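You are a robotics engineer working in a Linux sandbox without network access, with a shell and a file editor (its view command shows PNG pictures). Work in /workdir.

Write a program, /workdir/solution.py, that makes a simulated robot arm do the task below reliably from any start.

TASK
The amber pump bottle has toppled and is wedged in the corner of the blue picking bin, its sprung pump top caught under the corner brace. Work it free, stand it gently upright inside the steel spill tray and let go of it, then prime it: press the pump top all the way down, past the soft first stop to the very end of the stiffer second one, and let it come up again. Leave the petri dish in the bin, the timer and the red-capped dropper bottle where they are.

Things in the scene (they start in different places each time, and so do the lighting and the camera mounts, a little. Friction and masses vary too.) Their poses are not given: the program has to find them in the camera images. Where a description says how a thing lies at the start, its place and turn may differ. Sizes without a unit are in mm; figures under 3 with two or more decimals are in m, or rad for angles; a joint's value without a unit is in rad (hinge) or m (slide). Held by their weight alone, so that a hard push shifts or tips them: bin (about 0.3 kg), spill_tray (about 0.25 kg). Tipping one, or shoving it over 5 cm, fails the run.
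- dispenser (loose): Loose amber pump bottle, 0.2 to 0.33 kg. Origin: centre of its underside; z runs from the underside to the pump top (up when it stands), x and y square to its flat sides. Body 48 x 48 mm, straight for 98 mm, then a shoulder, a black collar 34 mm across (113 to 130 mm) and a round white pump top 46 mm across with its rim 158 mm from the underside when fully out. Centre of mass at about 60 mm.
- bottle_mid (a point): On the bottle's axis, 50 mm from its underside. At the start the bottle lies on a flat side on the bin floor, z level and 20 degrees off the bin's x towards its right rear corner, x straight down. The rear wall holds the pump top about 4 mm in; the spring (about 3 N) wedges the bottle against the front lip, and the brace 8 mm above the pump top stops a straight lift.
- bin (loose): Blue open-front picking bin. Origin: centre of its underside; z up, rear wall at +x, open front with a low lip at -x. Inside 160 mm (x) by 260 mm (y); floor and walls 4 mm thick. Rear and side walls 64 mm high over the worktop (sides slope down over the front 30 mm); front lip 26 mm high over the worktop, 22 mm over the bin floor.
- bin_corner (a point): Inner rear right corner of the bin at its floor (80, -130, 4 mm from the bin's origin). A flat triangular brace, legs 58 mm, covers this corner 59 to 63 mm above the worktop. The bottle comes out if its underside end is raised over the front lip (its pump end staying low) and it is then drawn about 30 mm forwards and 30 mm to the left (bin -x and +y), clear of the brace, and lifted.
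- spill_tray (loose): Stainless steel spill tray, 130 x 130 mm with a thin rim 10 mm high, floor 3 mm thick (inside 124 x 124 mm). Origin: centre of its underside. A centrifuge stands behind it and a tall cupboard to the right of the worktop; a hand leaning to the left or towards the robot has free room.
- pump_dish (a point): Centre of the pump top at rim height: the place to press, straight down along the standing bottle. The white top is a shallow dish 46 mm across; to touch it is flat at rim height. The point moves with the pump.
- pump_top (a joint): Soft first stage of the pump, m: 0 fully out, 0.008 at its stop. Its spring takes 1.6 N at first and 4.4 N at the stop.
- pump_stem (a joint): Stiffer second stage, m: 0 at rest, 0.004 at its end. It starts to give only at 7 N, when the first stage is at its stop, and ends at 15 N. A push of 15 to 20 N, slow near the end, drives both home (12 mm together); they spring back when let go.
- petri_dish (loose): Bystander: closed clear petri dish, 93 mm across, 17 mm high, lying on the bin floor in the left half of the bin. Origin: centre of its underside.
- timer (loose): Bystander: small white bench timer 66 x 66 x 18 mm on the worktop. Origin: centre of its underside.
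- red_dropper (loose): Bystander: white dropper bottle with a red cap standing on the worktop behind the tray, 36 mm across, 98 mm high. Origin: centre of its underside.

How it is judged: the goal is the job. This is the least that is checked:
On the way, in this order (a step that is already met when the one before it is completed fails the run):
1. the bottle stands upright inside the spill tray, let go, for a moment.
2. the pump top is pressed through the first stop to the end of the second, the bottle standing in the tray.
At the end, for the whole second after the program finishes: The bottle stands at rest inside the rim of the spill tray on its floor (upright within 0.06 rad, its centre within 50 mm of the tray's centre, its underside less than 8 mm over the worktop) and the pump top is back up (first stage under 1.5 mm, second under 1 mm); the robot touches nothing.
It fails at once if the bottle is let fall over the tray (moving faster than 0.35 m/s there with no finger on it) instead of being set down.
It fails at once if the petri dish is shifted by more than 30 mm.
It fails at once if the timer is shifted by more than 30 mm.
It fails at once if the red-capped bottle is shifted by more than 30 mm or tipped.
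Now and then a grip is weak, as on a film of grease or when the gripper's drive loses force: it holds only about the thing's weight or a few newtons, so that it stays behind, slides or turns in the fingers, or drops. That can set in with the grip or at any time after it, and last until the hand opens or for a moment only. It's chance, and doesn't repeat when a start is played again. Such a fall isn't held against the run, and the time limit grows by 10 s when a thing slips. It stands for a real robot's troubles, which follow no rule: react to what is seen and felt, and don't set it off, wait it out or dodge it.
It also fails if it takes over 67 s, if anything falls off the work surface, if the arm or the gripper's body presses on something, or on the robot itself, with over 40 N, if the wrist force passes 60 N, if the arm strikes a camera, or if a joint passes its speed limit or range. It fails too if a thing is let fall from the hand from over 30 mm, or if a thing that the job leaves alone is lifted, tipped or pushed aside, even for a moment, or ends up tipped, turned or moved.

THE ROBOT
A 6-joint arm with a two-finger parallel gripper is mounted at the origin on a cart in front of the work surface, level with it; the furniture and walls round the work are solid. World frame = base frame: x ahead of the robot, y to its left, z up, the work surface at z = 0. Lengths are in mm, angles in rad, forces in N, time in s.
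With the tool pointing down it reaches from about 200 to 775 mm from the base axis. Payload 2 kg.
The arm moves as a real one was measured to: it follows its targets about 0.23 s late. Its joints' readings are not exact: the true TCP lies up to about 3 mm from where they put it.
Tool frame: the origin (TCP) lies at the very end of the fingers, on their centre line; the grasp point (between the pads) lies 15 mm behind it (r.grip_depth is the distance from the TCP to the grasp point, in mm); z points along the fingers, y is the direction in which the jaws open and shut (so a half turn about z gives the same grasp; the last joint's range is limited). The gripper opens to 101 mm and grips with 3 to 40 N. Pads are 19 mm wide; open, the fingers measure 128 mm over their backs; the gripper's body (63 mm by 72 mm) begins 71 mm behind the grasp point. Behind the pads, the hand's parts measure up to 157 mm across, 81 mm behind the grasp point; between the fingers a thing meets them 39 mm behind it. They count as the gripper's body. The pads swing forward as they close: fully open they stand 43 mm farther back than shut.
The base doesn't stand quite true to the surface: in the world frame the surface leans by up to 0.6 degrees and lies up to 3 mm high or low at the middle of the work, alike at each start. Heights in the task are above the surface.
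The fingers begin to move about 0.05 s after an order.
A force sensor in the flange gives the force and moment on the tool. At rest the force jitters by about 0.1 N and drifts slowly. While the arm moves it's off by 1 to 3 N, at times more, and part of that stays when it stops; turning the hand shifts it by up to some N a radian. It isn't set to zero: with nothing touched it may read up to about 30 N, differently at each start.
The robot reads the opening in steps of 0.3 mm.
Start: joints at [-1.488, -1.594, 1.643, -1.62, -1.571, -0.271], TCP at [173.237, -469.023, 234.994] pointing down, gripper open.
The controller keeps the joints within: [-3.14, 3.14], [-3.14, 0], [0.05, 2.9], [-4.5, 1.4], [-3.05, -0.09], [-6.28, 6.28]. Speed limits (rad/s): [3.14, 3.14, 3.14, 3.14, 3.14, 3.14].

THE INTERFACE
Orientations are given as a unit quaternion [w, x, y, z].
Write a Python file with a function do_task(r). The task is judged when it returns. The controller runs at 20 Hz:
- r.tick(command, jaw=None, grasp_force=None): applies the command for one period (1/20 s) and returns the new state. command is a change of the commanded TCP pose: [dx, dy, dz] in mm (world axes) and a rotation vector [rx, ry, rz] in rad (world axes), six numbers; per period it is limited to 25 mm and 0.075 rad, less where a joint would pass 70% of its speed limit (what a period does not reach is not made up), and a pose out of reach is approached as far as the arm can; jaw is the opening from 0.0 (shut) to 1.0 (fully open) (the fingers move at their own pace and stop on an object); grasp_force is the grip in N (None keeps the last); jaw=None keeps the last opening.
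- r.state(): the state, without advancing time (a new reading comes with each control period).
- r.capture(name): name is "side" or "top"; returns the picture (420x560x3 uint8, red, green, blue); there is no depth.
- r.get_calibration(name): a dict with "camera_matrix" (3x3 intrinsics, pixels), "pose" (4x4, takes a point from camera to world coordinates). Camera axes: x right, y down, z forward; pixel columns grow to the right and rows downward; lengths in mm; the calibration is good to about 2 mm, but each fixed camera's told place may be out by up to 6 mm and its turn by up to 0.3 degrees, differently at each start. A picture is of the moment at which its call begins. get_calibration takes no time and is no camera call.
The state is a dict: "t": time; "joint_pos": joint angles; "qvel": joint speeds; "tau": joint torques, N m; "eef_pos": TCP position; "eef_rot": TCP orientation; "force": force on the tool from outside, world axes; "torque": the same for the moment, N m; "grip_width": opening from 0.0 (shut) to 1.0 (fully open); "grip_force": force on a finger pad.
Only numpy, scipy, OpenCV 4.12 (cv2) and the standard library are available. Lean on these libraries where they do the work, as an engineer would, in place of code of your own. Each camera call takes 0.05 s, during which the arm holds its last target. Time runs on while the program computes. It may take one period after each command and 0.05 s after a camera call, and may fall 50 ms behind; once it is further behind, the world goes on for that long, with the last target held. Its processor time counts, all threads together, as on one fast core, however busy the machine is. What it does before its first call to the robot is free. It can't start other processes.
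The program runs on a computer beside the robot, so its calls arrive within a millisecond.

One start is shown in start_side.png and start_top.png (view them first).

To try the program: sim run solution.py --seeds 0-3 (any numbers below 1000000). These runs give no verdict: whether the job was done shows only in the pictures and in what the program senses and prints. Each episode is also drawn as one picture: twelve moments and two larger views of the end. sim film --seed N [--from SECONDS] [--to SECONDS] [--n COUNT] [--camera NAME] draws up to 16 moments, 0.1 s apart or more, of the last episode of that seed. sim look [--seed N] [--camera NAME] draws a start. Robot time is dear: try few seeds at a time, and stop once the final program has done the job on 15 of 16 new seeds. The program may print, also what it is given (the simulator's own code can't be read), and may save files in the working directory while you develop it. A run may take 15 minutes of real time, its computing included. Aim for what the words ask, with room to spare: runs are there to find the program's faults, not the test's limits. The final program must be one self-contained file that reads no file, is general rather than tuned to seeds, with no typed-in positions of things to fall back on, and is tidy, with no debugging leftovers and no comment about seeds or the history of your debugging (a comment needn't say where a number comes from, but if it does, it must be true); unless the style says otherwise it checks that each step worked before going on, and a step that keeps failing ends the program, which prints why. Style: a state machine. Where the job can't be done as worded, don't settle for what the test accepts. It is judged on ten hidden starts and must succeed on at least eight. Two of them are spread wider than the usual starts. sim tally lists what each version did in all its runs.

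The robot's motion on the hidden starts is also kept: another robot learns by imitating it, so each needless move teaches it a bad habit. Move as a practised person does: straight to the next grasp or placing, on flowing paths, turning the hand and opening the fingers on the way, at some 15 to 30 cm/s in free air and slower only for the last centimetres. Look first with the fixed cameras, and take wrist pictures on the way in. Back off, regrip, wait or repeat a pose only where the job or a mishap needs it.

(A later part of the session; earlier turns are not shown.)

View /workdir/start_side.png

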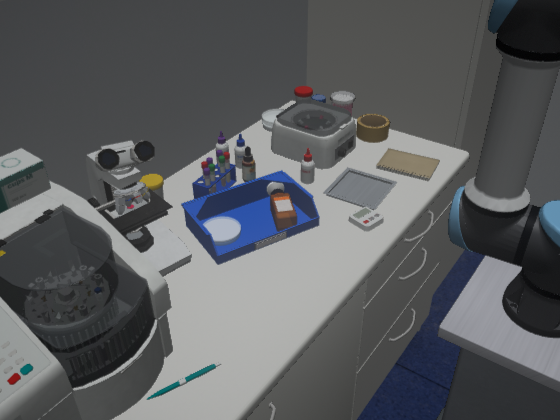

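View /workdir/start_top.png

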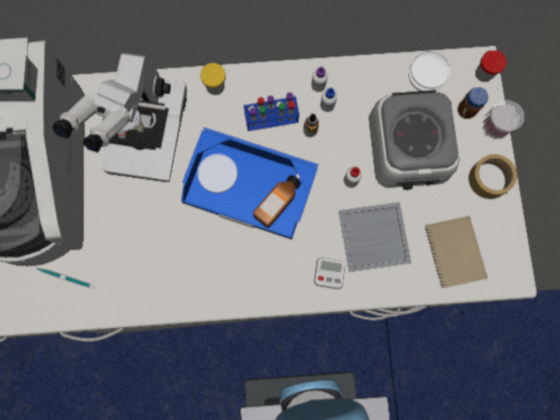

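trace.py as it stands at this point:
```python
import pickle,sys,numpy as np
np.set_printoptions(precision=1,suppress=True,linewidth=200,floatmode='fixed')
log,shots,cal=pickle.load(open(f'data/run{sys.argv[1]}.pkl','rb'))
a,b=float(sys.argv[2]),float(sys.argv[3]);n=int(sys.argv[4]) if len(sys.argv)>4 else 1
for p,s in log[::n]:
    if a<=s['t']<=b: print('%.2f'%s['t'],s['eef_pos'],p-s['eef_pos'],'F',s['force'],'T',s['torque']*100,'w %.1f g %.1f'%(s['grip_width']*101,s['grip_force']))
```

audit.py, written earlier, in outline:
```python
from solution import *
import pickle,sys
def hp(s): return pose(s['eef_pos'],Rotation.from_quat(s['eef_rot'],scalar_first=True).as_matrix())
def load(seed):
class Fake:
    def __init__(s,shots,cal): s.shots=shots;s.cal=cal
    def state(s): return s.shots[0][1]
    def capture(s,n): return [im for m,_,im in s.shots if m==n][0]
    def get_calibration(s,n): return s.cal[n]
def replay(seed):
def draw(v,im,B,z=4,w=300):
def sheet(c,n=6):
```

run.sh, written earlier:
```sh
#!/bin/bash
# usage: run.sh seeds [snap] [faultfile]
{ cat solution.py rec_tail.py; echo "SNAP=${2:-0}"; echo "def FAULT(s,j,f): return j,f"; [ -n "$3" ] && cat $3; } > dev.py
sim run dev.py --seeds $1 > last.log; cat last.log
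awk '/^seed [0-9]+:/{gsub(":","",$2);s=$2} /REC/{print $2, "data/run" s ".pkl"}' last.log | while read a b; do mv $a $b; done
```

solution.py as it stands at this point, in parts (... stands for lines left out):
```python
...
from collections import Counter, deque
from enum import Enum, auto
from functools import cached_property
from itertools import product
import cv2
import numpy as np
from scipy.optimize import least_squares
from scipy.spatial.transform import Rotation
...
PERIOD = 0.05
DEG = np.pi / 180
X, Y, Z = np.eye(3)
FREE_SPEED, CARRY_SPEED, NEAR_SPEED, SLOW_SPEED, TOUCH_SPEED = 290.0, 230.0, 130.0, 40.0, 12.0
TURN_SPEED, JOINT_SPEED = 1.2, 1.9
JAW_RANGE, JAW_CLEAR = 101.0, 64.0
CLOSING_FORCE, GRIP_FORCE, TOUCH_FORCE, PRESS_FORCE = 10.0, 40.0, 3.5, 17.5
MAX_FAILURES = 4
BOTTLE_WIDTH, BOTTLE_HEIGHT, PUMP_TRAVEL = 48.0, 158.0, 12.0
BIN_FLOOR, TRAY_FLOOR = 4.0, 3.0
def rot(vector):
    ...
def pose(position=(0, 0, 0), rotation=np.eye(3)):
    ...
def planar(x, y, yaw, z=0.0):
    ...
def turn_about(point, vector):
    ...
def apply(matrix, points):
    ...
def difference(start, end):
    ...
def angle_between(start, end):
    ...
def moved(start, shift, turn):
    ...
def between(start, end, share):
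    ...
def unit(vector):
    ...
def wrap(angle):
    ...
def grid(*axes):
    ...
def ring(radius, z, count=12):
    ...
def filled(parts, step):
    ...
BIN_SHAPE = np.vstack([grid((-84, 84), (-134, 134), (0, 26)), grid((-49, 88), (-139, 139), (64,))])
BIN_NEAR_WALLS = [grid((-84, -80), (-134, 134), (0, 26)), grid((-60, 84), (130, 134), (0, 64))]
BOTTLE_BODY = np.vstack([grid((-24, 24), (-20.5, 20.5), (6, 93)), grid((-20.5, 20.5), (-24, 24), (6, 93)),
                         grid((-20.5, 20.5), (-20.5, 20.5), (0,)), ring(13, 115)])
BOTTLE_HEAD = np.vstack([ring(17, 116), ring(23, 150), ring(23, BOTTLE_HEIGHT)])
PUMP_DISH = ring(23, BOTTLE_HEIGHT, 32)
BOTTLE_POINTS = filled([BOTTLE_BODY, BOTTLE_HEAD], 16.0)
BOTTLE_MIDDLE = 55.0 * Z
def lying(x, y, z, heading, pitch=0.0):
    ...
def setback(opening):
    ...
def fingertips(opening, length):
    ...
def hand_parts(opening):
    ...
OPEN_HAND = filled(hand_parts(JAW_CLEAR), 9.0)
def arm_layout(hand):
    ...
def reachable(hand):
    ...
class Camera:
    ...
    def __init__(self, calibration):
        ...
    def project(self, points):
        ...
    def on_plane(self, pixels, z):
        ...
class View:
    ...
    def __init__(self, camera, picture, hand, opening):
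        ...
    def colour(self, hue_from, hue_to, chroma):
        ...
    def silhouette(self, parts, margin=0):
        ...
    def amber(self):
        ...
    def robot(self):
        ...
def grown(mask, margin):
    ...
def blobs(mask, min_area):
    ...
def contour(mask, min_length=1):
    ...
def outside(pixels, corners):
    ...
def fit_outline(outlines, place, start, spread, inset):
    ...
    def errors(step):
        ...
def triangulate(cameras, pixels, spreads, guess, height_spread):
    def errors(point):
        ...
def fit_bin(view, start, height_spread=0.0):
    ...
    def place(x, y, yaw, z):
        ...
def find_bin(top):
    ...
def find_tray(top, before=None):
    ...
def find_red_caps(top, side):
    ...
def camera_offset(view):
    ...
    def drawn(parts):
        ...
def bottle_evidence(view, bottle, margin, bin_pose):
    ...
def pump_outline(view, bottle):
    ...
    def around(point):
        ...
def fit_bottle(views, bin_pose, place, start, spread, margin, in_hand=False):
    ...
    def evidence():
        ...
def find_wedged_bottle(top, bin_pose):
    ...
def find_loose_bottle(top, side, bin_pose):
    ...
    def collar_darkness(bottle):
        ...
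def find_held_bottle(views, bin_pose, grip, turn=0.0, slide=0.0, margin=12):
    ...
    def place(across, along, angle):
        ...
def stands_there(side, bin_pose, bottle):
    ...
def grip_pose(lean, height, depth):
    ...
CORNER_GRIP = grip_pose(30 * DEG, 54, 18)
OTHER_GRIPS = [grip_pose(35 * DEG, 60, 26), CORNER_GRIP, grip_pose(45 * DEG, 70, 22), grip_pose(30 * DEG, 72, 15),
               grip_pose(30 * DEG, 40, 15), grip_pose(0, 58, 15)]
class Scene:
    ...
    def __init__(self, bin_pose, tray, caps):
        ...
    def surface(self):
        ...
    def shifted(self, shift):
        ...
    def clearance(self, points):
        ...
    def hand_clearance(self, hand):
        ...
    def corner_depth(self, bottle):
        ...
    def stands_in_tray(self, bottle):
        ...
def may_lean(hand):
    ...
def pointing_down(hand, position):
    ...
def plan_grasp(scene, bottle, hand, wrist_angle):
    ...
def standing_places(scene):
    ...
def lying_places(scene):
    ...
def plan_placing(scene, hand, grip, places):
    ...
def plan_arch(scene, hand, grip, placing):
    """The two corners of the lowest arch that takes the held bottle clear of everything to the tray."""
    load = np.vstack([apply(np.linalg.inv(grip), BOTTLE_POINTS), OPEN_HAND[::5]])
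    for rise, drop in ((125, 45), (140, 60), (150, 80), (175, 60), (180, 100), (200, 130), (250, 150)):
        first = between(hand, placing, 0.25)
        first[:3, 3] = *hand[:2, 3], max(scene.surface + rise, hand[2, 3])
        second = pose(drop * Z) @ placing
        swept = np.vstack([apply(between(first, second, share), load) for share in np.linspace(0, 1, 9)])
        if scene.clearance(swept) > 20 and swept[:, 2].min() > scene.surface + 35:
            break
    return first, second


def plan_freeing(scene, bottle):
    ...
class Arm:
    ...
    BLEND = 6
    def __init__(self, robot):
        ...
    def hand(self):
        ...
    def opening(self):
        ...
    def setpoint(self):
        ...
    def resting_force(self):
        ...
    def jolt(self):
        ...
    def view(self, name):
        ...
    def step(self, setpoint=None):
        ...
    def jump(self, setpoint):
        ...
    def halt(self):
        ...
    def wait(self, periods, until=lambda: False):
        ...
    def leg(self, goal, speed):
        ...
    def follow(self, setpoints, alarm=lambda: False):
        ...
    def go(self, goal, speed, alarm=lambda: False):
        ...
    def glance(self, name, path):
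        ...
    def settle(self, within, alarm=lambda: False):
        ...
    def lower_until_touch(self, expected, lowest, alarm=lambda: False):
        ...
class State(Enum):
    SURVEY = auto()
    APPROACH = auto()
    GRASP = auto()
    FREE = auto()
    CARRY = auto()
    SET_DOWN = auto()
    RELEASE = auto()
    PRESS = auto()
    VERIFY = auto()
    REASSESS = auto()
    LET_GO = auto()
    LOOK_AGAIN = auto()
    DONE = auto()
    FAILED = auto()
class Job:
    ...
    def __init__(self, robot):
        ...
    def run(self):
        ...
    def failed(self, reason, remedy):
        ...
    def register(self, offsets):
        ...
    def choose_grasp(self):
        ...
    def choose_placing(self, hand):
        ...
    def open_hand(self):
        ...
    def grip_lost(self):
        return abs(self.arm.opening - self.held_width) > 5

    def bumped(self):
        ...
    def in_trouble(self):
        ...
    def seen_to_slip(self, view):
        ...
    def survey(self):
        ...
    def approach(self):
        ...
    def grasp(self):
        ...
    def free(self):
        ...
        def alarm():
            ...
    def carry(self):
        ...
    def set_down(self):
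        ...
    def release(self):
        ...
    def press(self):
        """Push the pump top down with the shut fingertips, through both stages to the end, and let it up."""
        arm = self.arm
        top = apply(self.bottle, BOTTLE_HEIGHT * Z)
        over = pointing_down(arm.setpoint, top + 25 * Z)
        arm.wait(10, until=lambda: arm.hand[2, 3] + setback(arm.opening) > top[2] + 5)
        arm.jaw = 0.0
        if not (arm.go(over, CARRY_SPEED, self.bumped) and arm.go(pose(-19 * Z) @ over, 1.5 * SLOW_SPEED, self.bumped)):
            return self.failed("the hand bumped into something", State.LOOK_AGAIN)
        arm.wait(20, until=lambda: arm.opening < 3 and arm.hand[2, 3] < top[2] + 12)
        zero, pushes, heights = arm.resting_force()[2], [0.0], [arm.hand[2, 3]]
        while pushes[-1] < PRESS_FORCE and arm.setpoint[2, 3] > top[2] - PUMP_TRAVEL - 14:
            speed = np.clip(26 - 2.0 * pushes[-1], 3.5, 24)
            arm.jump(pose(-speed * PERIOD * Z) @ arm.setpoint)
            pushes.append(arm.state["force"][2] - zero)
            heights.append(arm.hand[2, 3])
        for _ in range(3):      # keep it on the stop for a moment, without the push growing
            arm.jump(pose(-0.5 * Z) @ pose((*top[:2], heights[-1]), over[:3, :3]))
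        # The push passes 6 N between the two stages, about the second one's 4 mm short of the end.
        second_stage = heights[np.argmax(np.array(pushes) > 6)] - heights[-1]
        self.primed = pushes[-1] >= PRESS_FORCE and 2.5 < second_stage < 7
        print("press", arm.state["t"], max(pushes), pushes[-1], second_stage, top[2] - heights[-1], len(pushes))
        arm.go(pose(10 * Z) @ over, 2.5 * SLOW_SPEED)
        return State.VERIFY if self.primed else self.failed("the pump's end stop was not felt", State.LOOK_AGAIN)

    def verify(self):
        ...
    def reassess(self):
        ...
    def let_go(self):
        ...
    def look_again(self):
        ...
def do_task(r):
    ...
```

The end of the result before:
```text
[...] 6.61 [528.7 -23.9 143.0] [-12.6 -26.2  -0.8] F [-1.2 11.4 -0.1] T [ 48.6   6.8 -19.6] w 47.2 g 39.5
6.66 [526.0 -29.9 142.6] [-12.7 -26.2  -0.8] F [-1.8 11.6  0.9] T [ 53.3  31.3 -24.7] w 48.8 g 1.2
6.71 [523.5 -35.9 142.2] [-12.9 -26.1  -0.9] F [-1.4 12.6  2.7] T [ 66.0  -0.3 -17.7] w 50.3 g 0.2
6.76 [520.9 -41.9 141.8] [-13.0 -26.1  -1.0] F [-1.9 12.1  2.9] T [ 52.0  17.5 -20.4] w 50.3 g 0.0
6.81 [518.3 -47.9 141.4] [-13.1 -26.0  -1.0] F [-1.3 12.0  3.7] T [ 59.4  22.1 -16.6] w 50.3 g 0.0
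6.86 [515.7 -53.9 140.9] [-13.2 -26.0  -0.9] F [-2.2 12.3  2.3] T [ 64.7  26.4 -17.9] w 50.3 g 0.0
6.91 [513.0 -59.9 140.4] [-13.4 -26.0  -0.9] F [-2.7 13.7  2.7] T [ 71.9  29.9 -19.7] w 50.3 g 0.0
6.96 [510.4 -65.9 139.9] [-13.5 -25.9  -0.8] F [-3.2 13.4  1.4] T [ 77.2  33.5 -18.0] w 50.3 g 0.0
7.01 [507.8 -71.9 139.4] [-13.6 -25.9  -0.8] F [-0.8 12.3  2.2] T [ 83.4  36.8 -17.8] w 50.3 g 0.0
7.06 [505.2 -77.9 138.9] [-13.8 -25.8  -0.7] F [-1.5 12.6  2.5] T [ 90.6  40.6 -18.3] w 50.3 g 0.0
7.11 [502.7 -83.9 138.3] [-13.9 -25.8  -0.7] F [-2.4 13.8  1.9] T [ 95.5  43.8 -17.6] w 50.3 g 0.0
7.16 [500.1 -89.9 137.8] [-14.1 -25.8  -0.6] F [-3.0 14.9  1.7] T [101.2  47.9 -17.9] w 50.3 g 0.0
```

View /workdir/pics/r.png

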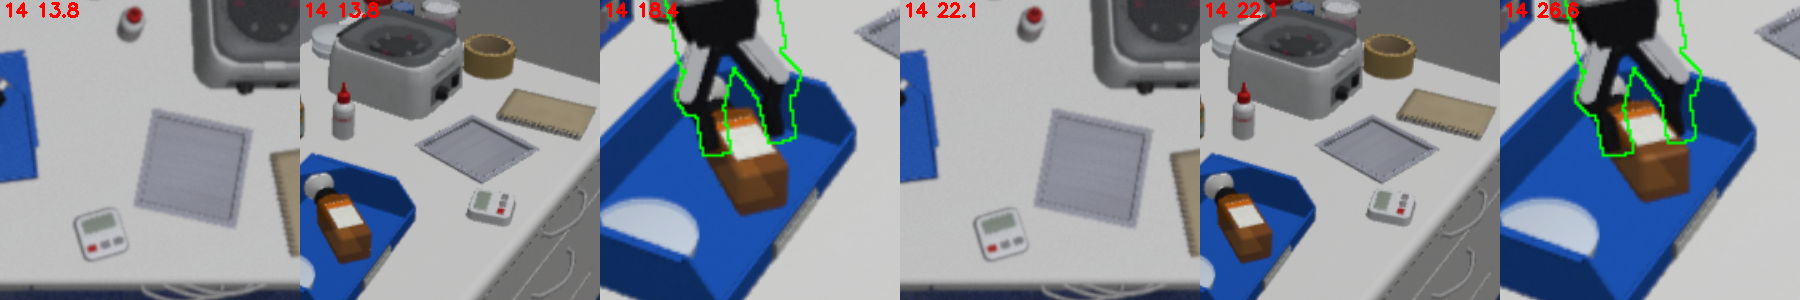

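```bash
cd /workdir; python3 - <<'E'
s=open('solution.py').read()
def rep(a,b):
    global s
    assert s.count(a)==1,(a,s.count(a)); s=s.replace(a,b)
rep("np.clip(26 - 2.0 * pushes[-1], 3.5, 24)","np.clip(23 - 2.0 * pushes[-1], 3.0, 22.0)")
rep('''        return abs(self.arm.opening - self.held_width) > 5
''','''        return abs(self.arm.opening - self.held_width) > 5 or self.arm.state["grip_force"] < 0.3
''')
rep('''    for rise, drop in ((125, 45), (140, 60), (150, 80), (175, 60), (180, 100), (200, 130), (250, 150)):
''','''    arches = sorted(product((125, 140, 155, 180, 210, 250), (45, 60, 75, 90, 115, 150)), key=sum)
    for rise, drop in arches:
''')
rep("if scene.clearance(swept) > 20 and swept[:, 2].min() > scene.surface + 35:","if swept[:, 2].min() > scene.surface + 35 and scene.clearance(swept) > 17:")
open('solution.py','w').write(s)
E
python3 t6.py | grep arch | sed 's/.*az/az/; s/loose.*//' | paste - -
mk(){ { cat f1.py; echo "DELAY,DUR,JAW=$1,$2,$3"; } > f.py; }
mk 3.4 0.5 0.0; ./run.sh 15-15 0 f.py; mk 2.4 9 0.0;  ./run.sh 16-16 0 f.py
```

```text
az 130 room 40 [0. 0.] arch 124 90 t 0.11 0.007 0.012 0.24 	az 130 room 30 [0. 0.] arch 126 90 t 0.10 0.007 0.011 0.21 
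az 130 room 38 [0. 0.] arch 124 90 t 0.10 0.006 0.010 0.25 	az 130 room 40 [0. 0.] arch 125 90 t 0.09 0.007 0.010 0.26 
az 130 room 40 [0. 0.] arch 125 90 t 0.10 0.006 0.010 0.23 	az 150 room 40 [0. 0.] arch 125 90 t 0.09 0.007 0.011 0.28 
az 160 room 29 [0. 0.] arch 125 90 t 0.09 0.007 0.011 0.22 	az 130 room 40 [0. 0.] arch 125 90 t 0.10 0.007 0.011 0.24 
az 140 room 40 [0. 0.] arch 125 60 t 0.09 0.006 0.003 0.20 	az 140 room 25 [0. 0.] arch 124 90 t 0.10 0.007 0.010 0.22 
az 140 room 22 [0. 0.] arch 124 90 t 0.10 0.007 0.010 0.21 	az 110 room 40 [0. 0.] arch 141 60 t 0.11 0.007 0.007 0.24 
az 140 room 40 [0. 0.] arch 141 60 t 0.09 0.007 0.007 0.26 	az 120 room 40 [0. 0.] arch 125 90 t 0.10 0.007 0.011 0.24 
az 130 room 40 [0. 0.] arch 141 60 t 0.11 0.007 0.008 0.27 	az 130 room 23 [ -6.5 -11.3] arch 124 90 t 0.10 0.018 0.011 0.25 
az 110 room 39 [0. 0.] arch 125 90 t 0.10 0.007 0.011 0.23 	az 140 room 40 [0. 0.] arch 126 45 t 0.10 0.007 0.002 0.19 
az 120 room 40 [0. 0.] arch 125 90 t 0.09 0.007 0.010 0.24 	az 130 room 40 [0. 0.] arch 156 45 t 0.08 0.006 0.009 0.25 
az 140 room 40 [0. 0.] arch 140 60 t 0.09 0.007 0.008 0.24 	az 120 room 18 [0. 0.] arch 125 90 t 0.10 0.010 0.011 0.24 
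az 110 room 40 [0. 0.] arch 125 90 t 0.10 0.007 0.011 0.25 	az 130 room 40 [0. 0.] arch 124 60 t 0.10 0.007 0.004 0.24 
seed 15: ran (26.81 s, 0.51 s of it while the program computed)
  peaks (forces smoothed over 0.04 s; joint_speed as a share of its limit): {'wrist_N': 22.63, 'joint_speed': 0.57}
  printed:
    offsets [array([-0.18143426, -0.51668358]), array([1.51357098, 1.36451452])] -1.4535663782452133
    slip? 0.9475920679886686 [2.97035776 1.80145018]
    slip? 0.946319018404908 [2.8308993  2.24536002]
    held? 0.8824626865671642 [ 0.70233299 -0.         17.85749827] 16.600631955239344
    8.1 s, SET_DOWN: the bottle has moved in the fingers
    reassess 0.9110576923076923 [-14.32626341  -0.          21.10327539] 37.11836416216458
    held? 0.948051948051948 [22.00385643  0.          6.87226271] 5.624552751309359
    10.6 s, SET_DOWN: the bottle has moved in the fingers
    reassess 0.9482535575679172 [20.45726979  0.          6.40175538] 5.726942323248018
    held? 0.8789808917197452 [0.48229491 0.         1.35471204] 0.4809072045957607
    down 13.125 4.320539035293898
    look 15.375 [ 519. -125.   23.] [-0.02 -1.    0.05] 0.0
    held? 0.9558404558404558 [ 5.93024035 -0.         -1.52303496] 6.042833484213806
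    down 21.4583 -1.8033446778112463
    press 24.5583 18.39271309643472 18.39271309643472 4.086408705341427 11.08110295383264 27
    The bottle stands in the tray, primed.
    REC data/r212172618.pkl
seed 15 drawn, picture: /workdir/pics/film_41_15.png
1 run
seed 16: ran (25.67 s, 0.52 s of it while the program computed)
  peaks (forces smoothed over 0.04 s; joint_speed as a share of its limit): {'wrist_N': 21.57, 'joint_speed': 0.53}
  printed:
    offsets [array([2.57768556, 1.54780117]), array([-1.985291  , -2.24876464])] 0.9724784477223878
    slip? 0.9824561403508771 [0.67913718 0.84069444]
    slip? 0.9473684210526315 [0.59977415 0.63426658]
    held? 0.9516129032258065 [-7.36195442 -0.          4.62764003] 12.715979481067844
    7.8 s, SET_DOWN: the bottle has moved in the fingers
    reassess 0.9651006711409396 [-6.02978839 -0.         10.09696985] 32.64857548725845
    held? 0.921760391198044 [-1.85680959  0.          1.94659239] 2.481921891841457
    down 11.0917 0.09415893488677085
    look 13.1417 [ 419. -147.   24.] [-0.01 -1.    0.08] 0.0
    16.2 s, CARRY: the bottle slipped or met something
    reassess 0.9381841596909208 [-4.91613284 -0.         -0.0887313 ] 2.9017024542534324
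    held? 0.8788598574821853 [1.27945888 0.         3.15970348] 1.9808964139801828
    down 20.1667 -1.5092312268494865
    press 23.3667 19.458616167021532 19.458616167021532 4.064412793768383 13.525045598858782 28
    The bottle stands in the tray, primed.
    REC data/r850914383.pkl
seed 16 drawn, picture: /workdir/pics/film_42_16.png
1 run
```

View /workdir/pics/film_41_15.png

```bash
cd /workdir; python3 audit.py 15 16; python3 trace.py 16 15.3 16.6; python3 trace.py 15 3.0 4.6 2; python3 - <<'E'
from audit import *
c=[]
for seed in(15,16):
  j,V=replay(seed);print(j.scene.surface)
  for k,(n,t,v,im) in enumerate(V):
    if k in(4,5): g,o=find_held_bottle([v],j.scene.bin,j.grip);c+=[draw(v,im,v.hand@np.linalg.inv(j.grip))];print(g[:3,3]-j.grip[:3,3],angle_between(g,j.grip)/DEG)
  for k,(n,t,v,im) in enumerate(V[:-2]):
        if k>5 and n=='side' and V[k-1][0]=='top' and v.hand[1,3]<-300: B=find_loose_bottle(V[k-1][2],v,j.scene.bin);c+=[draw(x[2],x[3],B,2.5) for x in V[k-1:k+1]]
sheet(c,4)
E
```

View /workdir/pics/r.png

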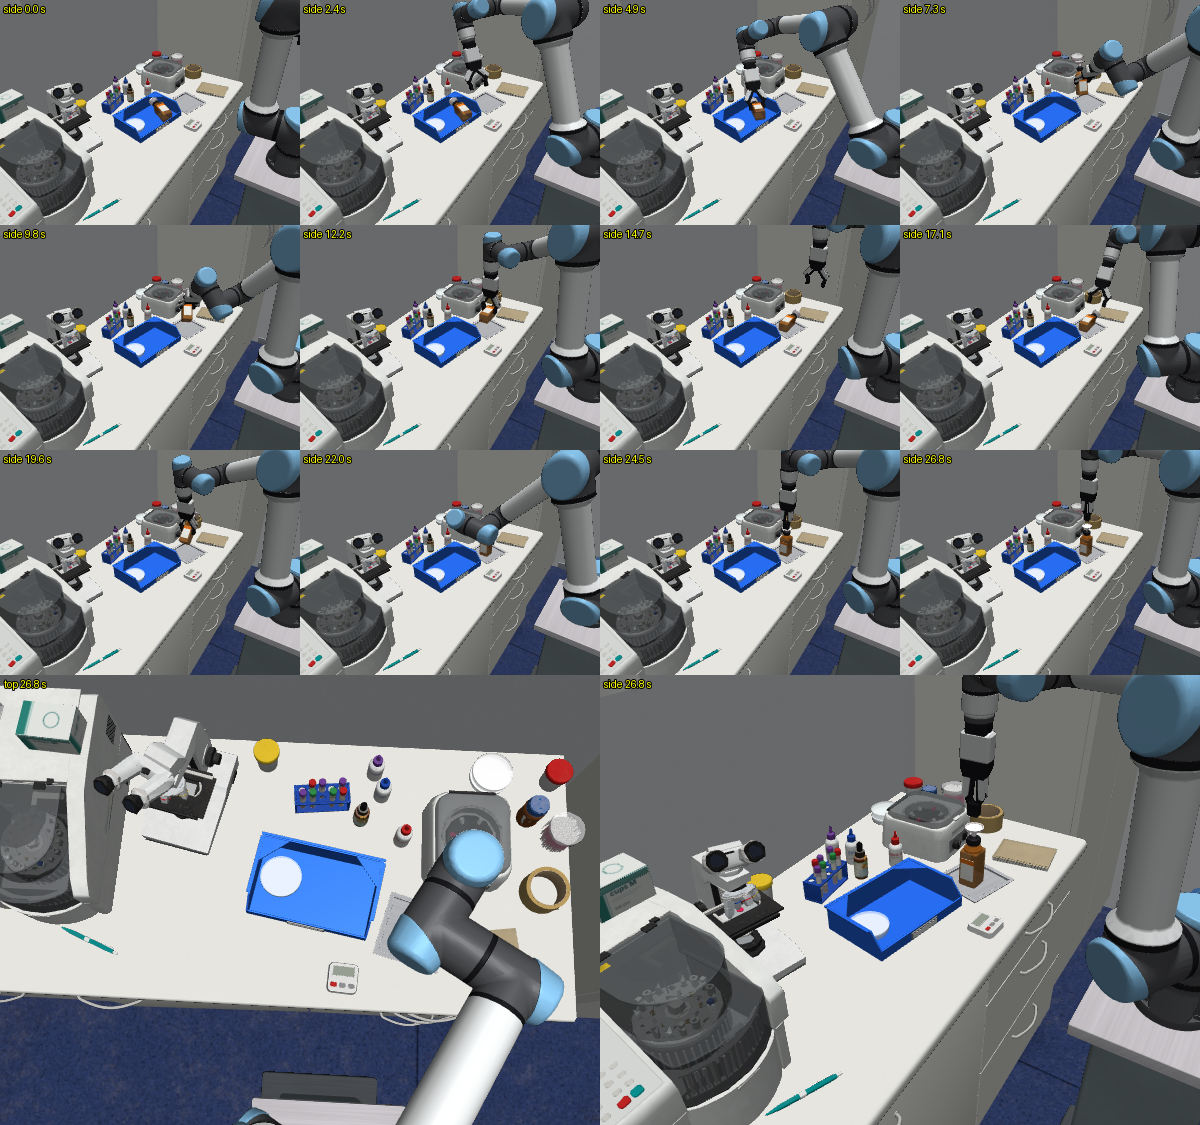

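```text
15 bin shift [ 1.3 -0.3] yaw 0.6 dish [ 0.7 -0.2]
16 bin shift [ 0.8 -0.3] yaw 0.4 dish [ 0.3 -0.3]
15.33 [ 418.9 -203.4   39.2] [  0.0   0.3 -15.9] F [1.0 1.5 1.2] T [-83.8  -1.1  -6.7] w 64.0 g 0.0
15.38 [ 418.9 -203.3   35.1] [  0.0   0.2 -13.1] F [0.1 1.1 1.1] T [-83.3   0.3  -3.6] w 64.0 g 0.0
15.43 [ 418.9 -203.2   31.6] [  0.0   0.1 -10.3] F [0.6 1.3 1.2] T [-81.6   1.8  -5.0] w 64.0 g 0.0
15.48 [ 418.9 -203.2   28.6] [ 0.0  0.1 -7.4] F [1.2 0.8 1.3] T [-81.4   0.4  -4.9] w 64.0 g 0.0
15.53 [ 418.9 -203.2   26.4] [ 0.0  0.0 -5.1] F [1.1 1.0 1.6] T [-82.3  -0.3  -6.4] w 64.0 g 0.0
15.58 [ 418.9 -203.1   24.7] [ 0.0  0.0 -3.5] F [1.1 1.4 1.1] T [-82.4  -0.4  -8.2] w 64.0 g 0.0
15.63 [ 418.9 -203.1   23.5] [ 0.0 -0.0 -2.3] F [1.2 1.9 1.6] T [-77.4   2.0  -7.3] w 64.0 g 0.0
15.68 [ 418.9 -203.1   22.8] [ 0.0 -0.0 -1.5] F [0.9 1.5 2.0] T [-75.4   0.6  -5.8] w 64.0 g 0.0
15.73 [ 418.9 -203.1   22.3] [ 0.0 -0.0 -1.0] F [1.2 1.9 1.5] T [-77.8   2.4  -8.2] w 58.9 g 0.0
15.78 [ 418.9 -203.1   21.9] [ 0.0 -0.0 -0.6] F [1.0 2.0 1.5] T [-78.3  -0.2  -7.4] w 52.6 g 0.0
15.83 [ 419.0 -203.1   21.8] [-0.1  0.0 -0.5] F [0.9 1.6 8.1] T [25.6  2.7 -7.0] w 47.8 g 14.5
15.88 [ 419.1 -203.1   21.9] [-0.2  0.0 -0.6] F [-0.0  1.4 11.7] T [85.6 38.5 14.0] w 47.5 g 42.5
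15.93 [ 419.1 -203.1   21.9] [-0.2  0.0  1.0] F [-0.5  1.8 12.4] T [101.6  46.2  17.5] w 47.5 g 42.5
15.98 [ 419.1 -203.2   21.9] [-0.1  0.1  4.1] F [ 0.2  1.4 10.0] T [70.8 34.2  9.3] w 47.5 g 42.5
16.03 [ 419.0 -203.1   22.2] [-0.1  0.0  8.6] F [1.2 1.7 0.8] T [-71.3 -12.0 -14.0] w 47.5 g 41.7
16.08 [ 418.8 -203.1   23.0] [ 0.1  0.0 14.1] F [ 1.3  1.2 -2.0] T [-125.8    0.5   -4.6] w 47.5 g 41.5
16.13 [ 418.8 -203.1   25.0] [ 0.2 -0.0 20.1] F [ 1.8  1.6 -2.1] T [-125.0   -0.1   -8.5] w 47.5 g 41.5
16.18 [ 418.7 -203.1   28.2] [ 0.0  0.0 -3.2] F [ 1.0  1.6 -1.4] T [-120.2    2.3   -5.8] w 47.5 g 41.5
16.23 [ 419.0 -203.2   31.3] [-0.2  0.0 -3.1] F [1.2 2.1 1.4] T [-74.8  -5.2  -7.9] w 47.5 g 41.4
16.28 [ 419.1 -203.2   31.6] [-0.4  0.1 -3.4] F [ 1.1  1.4 -1.0] T [-107.5   -1.5   -7.0] w 47.5 g 41.4
16.33 [ 418.9 -203.1   30.8] [-0.2 -0.0 -2.6] F [ 1.0  1.0 -2.0] T [-112.4   -1.0   -6.5] w 47.5 g 41.4
16.38 [ 418.8 -203.1   30.0] [-0.1 -0.0 -1.8] F [ 1.4  1.7 -1.7] T [-114.7   -0.7   -6.0] w 47.5 g 41.4
16.43 [ 418.7 -203.1   29.4] [ 0.0 -0.0 -1.2] F [ 1.5  1.3 -1.5] T [-114.5   -1.1   -8.3] w 47.5 g 41.4
16.48 [ 418.7 -203.1   29.0] [ 0.0 -0.0 -0.8] F [ 1.5  1.8 -1.7] T [-112.5   -0.8   -6.8] w 47.5 g 41.4
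16.53 [ 418.7 -203.1   28.7] [ 0.1 -0.0 -0.5] F [ 1.0  1.5 -1.3] T [-114.3   -1.7   -6.4] w 47.5 g 41.4
16.58 [ 418.7 -203.1   28.5] [ 0.1 -0.0 -0.3] F [ 1.1  1.0 -1.4] T [-115.0   -1.4   -8.3] w 47.5 g 41.4
3.02 [562.7 -13.1  71.7] [  1.2   1.4 -26.1] F [-2.5 -1.5  4.7] T [-43.9 -98.5  -8.3] w 64.0 g 0.0
3.12 [563.5 -12.3  59.7] [  0.4   0.6 -22.8] F [-2.7 -1.4  4.0] T [-45.4 -94.0  -5.3] w 64.0 g 0.0
3.22 [563.8 -12.0  49.0] [  0.1   0.3 -18.4] F [-3.0 -0.5  3.1] T [-45.9 -93.6  -7.6] w 64.0 g 0.0
3.32 [563.8 -11.8  40.2] [  0.0   0.1 -13.1] F [-3.2 -1.4  3.8] T [-46.3 -93.5  -5.6] w 64.0 g 0.0
3.42 [563.8 -11.7  33.7] [ 0.0  0.0 -7.3] F [-3.1 -0.8  3.3] T [-47.2 -93.4  -5.2] w 64.0 g 0.0
3.52 [563.8 -11.7  29.8] [ 0.0  0.0 -3.4] F [-3.3 -1.4  4.2] T [-45.0 -96.4  -6.1] w 64.0 g 0.0
3.62 [563.8 -11.7  27.9] [ 0.0 -0.0 -1.5] F [-3.8 -0.6  3.8] T [-46.2 -95.0  -6.4] w 64.0 g 0.0
3.72 [563.8 -11.9  27.1] [ 0.1  0.2 -0.7] F [-6.2 -2.1  5.4] T [-77.2 -22.4  26.3] w 52.6 g 1.0
3.82 [564.0 -11.8  27.4] [-0.1  0.1 -1.0] F [-5.0 -1.4 15.5] T [49.5 90.9 10.4] w 47.8 g 38.1
3.92 [564.0 -11.8  27.4] [ 0.2  0.8 -0.3] F [-5.2 -1.6 17.2] T [ 42.7 109.3  21.4] w 47.8 g 38.1
4.02 [564.0 -11.6  27.5] [0.9 2.4 1.0] F [-6.0 -2.5 13.2] T [-3.0 74.2 36.2] w 47.8 g 37.4
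4.12 [564.2 -10.6  27.7] [1.8 4.1 3.1] F [-5.3 -1.1  4.0] T [-68.9 -52.0  13.1] w 47.8 g 38.4
4.22 [564.9  -8.9  28.7] [2.3 5.3 4.6] F [-4.7 -1.1  0.7] T [ -75.6 -115.5    0.4] w 47.5 g 38.9
4.32 [565.8  -6.5  30.5] [2.6 6.0 5.3] F [-4.0 -1.6  1.0] T [ -76.5 -122.6   -3.8] w 47.5 g 38.9
4.42 [566.8  -3.9  32.7] [2.7 6.3 5.6] F [-3.6 -1.6  1.0] T [ -78.9 -124.1   -7.9] w 47.5 g 39.0
4.52 [568.0  -1.0  35.0] [2.7 6.4 5.7] F [-4.2 -1.2  0.9] T [ -83.1 -124.1   -8.7] w 47.5 g 39.0
-1.4535663782452133
[-10.6  -0.  -14.4] 5.7537684327257725
[-10.1  -0.  -19.3] 6.010776464299042
0.9724784477223878
[-1.1 -0.  -2.8] 2.669998040465834
[-0.6 -0.  -2. ] 2.010399479179762
```

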